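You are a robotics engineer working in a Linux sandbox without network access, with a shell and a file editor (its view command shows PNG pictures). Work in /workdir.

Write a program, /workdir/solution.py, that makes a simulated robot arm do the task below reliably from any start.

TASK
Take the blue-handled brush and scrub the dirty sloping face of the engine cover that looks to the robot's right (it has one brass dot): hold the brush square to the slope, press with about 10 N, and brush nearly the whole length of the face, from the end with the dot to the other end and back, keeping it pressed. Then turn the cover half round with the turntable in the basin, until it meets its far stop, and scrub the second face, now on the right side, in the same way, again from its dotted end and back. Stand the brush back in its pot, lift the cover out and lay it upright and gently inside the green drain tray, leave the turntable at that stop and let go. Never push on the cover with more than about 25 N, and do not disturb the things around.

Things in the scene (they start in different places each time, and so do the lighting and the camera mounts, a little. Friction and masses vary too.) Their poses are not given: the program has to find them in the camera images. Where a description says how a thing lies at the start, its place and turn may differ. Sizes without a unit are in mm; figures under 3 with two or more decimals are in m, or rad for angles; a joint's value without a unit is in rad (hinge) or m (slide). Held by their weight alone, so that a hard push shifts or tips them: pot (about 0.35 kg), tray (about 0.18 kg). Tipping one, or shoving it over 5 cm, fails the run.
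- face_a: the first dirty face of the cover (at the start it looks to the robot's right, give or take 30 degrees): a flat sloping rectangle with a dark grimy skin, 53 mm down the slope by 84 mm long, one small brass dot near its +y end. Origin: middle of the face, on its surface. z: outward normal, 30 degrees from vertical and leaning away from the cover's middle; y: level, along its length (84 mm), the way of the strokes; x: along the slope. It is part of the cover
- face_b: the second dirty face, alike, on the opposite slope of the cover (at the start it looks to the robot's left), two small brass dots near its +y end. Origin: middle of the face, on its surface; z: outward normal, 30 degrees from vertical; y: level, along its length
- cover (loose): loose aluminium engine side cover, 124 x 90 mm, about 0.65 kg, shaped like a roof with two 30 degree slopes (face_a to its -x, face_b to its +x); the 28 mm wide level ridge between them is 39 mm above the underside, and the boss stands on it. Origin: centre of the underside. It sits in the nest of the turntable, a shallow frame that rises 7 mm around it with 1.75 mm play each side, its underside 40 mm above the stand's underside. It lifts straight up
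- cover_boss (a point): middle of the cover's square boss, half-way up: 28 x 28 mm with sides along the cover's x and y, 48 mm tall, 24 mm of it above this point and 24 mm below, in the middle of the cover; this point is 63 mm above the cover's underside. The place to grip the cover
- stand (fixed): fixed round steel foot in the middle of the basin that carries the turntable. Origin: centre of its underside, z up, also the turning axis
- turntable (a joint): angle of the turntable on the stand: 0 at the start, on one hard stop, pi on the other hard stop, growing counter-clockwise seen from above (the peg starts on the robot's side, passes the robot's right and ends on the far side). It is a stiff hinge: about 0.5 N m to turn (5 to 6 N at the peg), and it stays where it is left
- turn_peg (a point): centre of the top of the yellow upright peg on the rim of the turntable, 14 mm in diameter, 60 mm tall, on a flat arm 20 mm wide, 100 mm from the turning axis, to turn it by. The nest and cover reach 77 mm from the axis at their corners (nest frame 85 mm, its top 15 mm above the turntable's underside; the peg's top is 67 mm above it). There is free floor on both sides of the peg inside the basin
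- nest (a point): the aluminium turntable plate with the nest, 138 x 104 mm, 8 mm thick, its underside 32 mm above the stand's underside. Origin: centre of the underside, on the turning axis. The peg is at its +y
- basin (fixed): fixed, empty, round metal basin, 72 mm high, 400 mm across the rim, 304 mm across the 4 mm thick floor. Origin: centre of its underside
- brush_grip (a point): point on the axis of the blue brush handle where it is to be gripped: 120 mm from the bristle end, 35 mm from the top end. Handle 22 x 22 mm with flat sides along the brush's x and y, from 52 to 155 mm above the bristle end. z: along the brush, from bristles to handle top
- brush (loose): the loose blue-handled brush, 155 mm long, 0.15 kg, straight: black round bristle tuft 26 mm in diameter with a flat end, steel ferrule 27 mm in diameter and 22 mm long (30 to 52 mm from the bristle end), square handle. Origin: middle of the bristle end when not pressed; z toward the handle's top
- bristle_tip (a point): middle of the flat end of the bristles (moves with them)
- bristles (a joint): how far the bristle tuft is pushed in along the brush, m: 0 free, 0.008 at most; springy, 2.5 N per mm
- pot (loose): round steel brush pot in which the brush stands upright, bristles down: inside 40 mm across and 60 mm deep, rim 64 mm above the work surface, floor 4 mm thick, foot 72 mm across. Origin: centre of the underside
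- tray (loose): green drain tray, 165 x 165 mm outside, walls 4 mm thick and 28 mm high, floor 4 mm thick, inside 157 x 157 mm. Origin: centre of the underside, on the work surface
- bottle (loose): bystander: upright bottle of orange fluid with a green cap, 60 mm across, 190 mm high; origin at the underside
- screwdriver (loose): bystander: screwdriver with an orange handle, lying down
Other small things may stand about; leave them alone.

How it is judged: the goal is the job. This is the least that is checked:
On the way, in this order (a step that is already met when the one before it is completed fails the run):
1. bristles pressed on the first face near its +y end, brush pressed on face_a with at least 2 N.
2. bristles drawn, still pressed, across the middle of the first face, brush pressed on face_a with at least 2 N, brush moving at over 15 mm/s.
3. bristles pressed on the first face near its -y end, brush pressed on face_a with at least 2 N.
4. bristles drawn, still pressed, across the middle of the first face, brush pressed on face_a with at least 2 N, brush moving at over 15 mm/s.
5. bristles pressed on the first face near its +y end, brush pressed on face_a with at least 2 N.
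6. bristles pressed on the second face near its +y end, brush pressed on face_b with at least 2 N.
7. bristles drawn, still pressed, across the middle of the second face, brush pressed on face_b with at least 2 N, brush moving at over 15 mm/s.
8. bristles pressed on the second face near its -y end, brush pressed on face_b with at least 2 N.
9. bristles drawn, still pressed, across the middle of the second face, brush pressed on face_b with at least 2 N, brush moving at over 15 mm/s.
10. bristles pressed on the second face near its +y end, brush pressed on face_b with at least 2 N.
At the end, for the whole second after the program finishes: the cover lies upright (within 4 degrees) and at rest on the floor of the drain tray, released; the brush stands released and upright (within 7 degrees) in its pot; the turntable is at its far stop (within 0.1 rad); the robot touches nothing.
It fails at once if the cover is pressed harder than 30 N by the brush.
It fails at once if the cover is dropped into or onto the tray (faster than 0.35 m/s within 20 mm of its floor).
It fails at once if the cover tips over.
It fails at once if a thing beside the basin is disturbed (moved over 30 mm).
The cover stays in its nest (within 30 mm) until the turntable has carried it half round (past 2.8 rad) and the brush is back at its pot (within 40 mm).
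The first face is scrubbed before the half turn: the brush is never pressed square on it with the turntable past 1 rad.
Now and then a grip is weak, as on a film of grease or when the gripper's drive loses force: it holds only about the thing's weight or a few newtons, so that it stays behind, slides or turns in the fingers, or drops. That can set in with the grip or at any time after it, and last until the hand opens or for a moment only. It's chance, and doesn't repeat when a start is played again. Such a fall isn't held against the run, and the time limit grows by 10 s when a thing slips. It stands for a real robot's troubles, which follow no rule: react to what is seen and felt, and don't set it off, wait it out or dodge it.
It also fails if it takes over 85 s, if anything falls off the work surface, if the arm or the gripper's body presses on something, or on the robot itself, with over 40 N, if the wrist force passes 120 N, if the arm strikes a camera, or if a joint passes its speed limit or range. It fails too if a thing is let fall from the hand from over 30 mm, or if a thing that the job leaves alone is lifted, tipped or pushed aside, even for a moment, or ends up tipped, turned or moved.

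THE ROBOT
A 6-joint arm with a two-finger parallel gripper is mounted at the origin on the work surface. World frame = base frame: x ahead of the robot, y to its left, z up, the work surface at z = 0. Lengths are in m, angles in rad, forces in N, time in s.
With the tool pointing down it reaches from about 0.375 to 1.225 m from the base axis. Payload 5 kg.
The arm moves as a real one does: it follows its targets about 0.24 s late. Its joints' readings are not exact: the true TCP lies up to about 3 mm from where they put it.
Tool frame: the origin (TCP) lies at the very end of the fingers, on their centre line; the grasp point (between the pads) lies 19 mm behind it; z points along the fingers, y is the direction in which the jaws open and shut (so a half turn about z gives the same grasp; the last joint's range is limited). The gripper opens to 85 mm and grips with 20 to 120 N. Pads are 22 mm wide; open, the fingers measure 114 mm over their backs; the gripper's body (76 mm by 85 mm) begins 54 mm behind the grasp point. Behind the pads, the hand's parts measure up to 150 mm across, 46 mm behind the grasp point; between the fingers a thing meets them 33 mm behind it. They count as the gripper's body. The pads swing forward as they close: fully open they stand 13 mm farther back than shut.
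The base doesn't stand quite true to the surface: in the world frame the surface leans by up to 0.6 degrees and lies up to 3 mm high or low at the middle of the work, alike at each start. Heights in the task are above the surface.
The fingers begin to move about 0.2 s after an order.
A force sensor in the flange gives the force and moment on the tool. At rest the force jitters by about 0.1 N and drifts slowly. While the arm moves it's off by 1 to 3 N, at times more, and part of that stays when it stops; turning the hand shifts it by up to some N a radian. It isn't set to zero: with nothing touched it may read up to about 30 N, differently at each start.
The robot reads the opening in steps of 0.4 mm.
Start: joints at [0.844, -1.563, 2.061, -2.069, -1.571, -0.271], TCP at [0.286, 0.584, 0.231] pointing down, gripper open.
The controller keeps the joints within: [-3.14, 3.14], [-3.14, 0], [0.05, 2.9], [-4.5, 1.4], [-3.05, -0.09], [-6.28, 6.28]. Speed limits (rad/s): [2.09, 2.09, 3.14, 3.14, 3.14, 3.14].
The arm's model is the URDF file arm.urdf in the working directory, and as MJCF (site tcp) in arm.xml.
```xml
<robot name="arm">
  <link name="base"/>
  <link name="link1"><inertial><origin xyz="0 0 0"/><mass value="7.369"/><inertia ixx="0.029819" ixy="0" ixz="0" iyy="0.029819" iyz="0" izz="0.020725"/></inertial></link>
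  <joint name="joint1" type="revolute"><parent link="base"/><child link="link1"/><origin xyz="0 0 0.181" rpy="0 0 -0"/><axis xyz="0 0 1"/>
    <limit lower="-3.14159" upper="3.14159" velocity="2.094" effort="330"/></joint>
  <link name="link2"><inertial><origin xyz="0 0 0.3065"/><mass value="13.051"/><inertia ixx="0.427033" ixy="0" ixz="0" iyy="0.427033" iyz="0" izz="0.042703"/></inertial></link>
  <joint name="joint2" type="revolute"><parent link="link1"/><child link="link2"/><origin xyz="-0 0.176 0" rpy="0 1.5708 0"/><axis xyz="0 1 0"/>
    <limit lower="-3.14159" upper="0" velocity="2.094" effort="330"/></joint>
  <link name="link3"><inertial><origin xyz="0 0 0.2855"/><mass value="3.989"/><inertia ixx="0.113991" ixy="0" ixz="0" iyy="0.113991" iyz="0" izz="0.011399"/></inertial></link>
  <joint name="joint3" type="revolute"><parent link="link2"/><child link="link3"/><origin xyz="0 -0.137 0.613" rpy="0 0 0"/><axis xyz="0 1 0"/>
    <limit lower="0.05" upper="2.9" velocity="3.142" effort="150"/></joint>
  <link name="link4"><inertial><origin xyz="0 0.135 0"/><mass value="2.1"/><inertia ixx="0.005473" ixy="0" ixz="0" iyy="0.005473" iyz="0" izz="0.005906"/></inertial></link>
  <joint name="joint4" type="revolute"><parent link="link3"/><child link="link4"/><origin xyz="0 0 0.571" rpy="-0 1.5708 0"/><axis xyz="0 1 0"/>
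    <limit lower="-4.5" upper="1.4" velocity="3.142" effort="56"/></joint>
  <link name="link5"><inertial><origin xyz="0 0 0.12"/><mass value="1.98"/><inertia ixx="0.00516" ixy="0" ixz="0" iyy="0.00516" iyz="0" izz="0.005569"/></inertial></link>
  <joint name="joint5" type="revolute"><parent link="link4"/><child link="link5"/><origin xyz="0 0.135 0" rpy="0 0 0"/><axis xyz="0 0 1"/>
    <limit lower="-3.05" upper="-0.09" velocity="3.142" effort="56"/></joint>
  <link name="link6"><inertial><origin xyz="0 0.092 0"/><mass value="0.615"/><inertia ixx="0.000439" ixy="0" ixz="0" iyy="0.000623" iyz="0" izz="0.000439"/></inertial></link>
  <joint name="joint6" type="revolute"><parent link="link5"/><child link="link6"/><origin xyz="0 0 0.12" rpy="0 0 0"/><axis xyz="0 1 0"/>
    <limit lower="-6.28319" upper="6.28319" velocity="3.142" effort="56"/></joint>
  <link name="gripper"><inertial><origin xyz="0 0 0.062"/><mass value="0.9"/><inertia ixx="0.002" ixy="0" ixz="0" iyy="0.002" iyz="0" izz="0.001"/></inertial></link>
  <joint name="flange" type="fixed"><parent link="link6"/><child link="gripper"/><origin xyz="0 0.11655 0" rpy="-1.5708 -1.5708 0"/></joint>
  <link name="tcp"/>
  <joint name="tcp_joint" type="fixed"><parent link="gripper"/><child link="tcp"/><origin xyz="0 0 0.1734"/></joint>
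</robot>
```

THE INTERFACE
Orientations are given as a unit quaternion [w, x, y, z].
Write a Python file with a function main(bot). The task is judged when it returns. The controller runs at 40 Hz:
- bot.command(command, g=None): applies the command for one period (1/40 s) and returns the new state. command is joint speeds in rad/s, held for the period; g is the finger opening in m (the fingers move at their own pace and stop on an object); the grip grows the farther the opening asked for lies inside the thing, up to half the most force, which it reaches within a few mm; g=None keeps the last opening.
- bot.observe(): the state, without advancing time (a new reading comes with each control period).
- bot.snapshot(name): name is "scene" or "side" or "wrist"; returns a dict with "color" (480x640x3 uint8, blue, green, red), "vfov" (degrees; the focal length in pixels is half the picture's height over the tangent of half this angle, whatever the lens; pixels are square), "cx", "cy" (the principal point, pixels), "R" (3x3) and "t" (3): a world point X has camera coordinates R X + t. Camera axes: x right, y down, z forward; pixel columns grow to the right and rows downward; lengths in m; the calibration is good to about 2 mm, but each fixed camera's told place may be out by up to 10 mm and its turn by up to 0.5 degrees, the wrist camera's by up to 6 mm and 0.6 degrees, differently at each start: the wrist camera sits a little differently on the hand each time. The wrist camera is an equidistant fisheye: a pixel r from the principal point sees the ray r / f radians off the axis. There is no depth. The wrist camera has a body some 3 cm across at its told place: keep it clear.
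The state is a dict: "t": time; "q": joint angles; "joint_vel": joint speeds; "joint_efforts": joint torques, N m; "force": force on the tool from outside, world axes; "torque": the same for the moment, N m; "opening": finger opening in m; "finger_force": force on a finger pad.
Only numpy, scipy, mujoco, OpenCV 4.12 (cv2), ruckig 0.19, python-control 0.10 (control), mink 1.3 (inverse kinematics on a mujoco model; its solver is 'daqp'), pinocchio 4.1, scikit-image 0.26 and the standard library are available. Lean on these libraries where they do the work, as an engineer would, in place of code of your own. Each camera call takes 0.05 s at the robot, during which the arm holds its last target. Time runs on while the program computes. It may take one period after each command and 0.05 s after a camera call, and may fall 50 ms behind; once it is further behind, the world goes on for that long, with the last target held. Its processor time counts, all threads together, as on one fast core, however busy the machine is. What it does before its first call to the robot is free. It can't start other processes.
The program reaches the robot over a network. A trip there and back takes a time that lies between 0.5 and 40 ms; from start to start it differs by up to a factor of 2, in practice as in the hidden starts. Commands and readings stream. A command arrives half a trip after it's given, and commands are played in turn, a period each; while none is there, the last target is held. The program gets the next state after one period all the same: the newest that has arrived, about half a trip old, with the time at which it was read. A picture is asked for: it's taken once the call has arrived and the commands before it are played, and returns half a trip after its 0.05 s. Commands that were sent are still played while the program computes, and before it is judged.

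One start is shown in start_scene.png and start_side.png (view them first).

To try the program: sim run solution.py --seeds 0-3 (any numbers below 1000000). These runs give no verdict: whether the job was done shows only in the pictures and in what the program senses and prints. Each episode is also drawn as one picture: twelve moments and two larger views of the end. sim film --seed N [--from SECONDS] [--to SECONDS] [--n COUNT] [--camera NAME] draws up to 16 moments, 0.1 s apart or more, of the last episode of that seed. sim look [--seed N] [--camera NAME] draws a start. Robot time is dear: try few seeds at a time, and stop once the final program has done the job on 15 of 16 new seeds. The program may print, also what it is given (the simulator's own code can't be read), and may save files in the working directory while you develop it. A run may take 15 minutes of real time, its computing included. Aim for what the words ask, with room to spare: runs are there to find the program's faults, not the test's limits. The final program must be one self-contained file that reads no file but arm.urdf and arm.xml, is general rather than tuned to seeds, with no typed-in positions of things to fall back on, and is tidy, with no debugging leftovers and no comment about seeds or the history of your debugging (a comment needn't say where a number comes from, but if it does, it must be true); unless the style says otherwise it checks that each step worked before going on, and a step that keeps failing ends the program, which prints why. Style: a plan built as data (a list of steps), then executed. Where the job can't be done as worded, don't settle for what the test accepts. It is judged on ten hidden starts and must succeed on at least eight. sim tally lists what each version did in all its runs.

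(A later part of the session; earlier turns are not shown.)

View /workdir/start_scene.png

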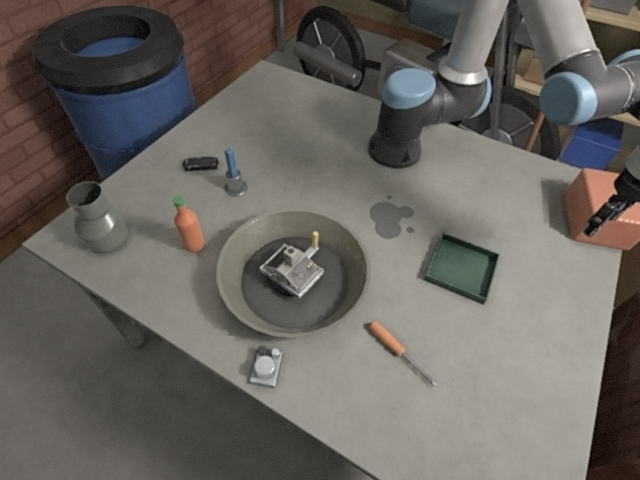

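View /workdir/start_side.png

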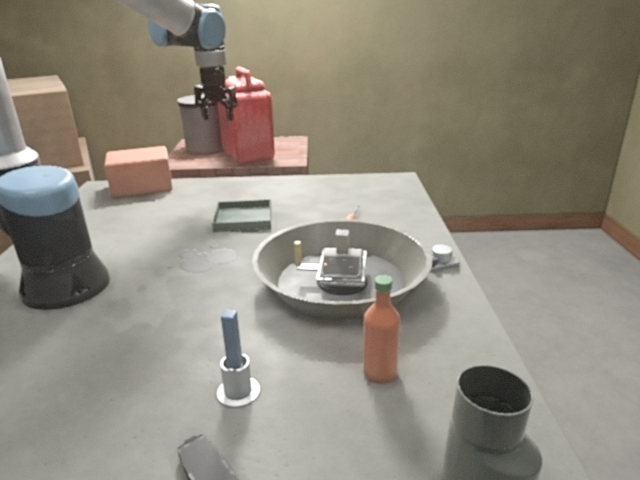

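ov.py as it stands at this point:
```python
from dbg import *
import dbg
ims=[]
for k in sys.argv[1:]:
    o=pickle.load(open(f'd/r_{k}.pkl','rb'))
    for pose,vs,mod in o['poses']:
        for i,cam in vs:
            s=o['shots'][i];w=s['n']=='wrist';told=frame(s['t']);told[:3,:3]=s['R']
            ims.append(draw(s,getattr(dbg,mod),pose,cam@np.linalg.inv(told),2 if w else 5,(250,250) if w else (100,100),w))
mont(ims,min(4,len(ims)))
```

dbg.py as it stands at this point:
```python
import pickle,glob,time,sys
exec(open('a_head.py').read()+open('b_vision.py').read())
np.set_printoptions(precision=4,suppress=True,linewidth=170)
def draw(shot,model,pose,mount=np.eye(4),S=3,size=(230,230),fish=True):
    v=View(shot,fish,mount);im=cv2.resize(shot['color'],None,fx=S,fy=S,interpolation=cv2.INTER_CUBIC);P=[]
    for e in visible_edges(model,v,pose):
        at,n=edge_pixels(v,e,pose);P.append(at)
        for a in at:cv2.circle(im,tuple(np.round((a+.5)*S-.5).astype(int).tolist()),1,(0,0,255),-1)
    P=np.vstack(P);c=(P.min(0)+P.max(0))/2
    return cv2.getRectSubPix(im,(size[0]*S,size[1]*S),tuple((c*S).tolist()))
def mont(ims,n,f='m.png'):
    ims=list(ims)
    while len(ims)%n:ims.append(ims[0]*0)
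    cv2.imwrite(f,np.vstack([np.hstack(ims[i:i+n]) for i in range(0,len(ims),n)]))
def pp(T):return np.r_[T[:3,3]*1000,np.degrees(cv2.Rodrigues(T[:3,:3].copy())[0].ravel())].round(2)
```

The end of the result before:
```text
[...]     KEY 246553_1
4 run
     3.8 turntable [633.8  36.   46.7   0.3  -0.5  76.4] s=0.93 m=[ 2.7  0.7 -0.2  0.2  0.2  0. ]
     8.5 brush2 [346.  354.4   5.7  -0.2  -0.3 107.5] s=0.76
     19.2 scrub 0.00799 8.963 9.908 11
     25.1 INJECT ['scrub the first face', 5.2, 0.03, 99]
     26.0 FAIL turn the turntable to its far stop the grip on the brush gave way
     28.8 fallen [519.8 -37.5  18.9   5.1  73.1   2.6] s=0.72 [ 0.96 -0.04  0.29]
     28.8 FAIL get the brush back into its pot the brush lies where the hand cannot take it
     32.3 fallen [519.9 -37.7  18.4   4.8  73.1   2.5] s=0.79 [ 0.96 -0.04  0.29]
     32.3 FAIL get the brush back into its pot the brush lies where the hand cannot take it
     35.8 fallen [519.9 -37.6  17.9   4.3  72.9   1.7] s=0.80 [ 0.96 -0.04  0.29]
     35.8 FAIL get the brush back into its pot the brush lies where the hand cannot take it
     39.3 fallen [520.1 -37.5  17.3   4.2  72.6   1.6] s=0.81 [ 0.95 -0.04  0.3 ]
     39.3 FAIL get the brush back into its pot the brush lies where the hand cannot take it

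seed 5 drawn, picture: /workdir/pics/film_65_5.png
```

```bash
cd /workdir; python3 ov.py 246553_1; cp m.png m2.png; python3 - <<'E'
from dbg import *
import dbg,re
def nums(t,k):
    l=[x for x in t if x.split()[1]==k][0];return [np.array(b.split(),float) for b in re.findall(r'\[([^\]]*)\]',l)]
F=lambda v:frame(v[:3]/1000,np.radians(v[3:]))
ims=[]
for k,j in(('305771_3',1),('246553_1',0)):
    o=pickle.load(open(f'd/r_{k}.pkl','rb'));pose,vs,mod=o['poses'][j];T,m=map(F,nums(o['txt'],'turntable'))
    for i,cam in vs:
        s=o['shots'][i];v=View(s,True,m);im=cv2.resize(s['color'],None,fx=1.5,fy=1.5)
        P=[transform(pose,e.points) for e in visible_edges(brush_model,v,pose)]+[transform(T,circle(r,z-.044,120)) for r,z in((.142,.004),(.152,.004),(.18,.072),(.19,.072),(.2,.072))]
        for a in v.project(np.vstack(P)):cv2.circle(im,tuple((a*1.5).round().astype(int).tolist()),1,(0,0,255),-1)
        ims.append(im)
mont(ims,2)
E
```

View /workdir/m.png

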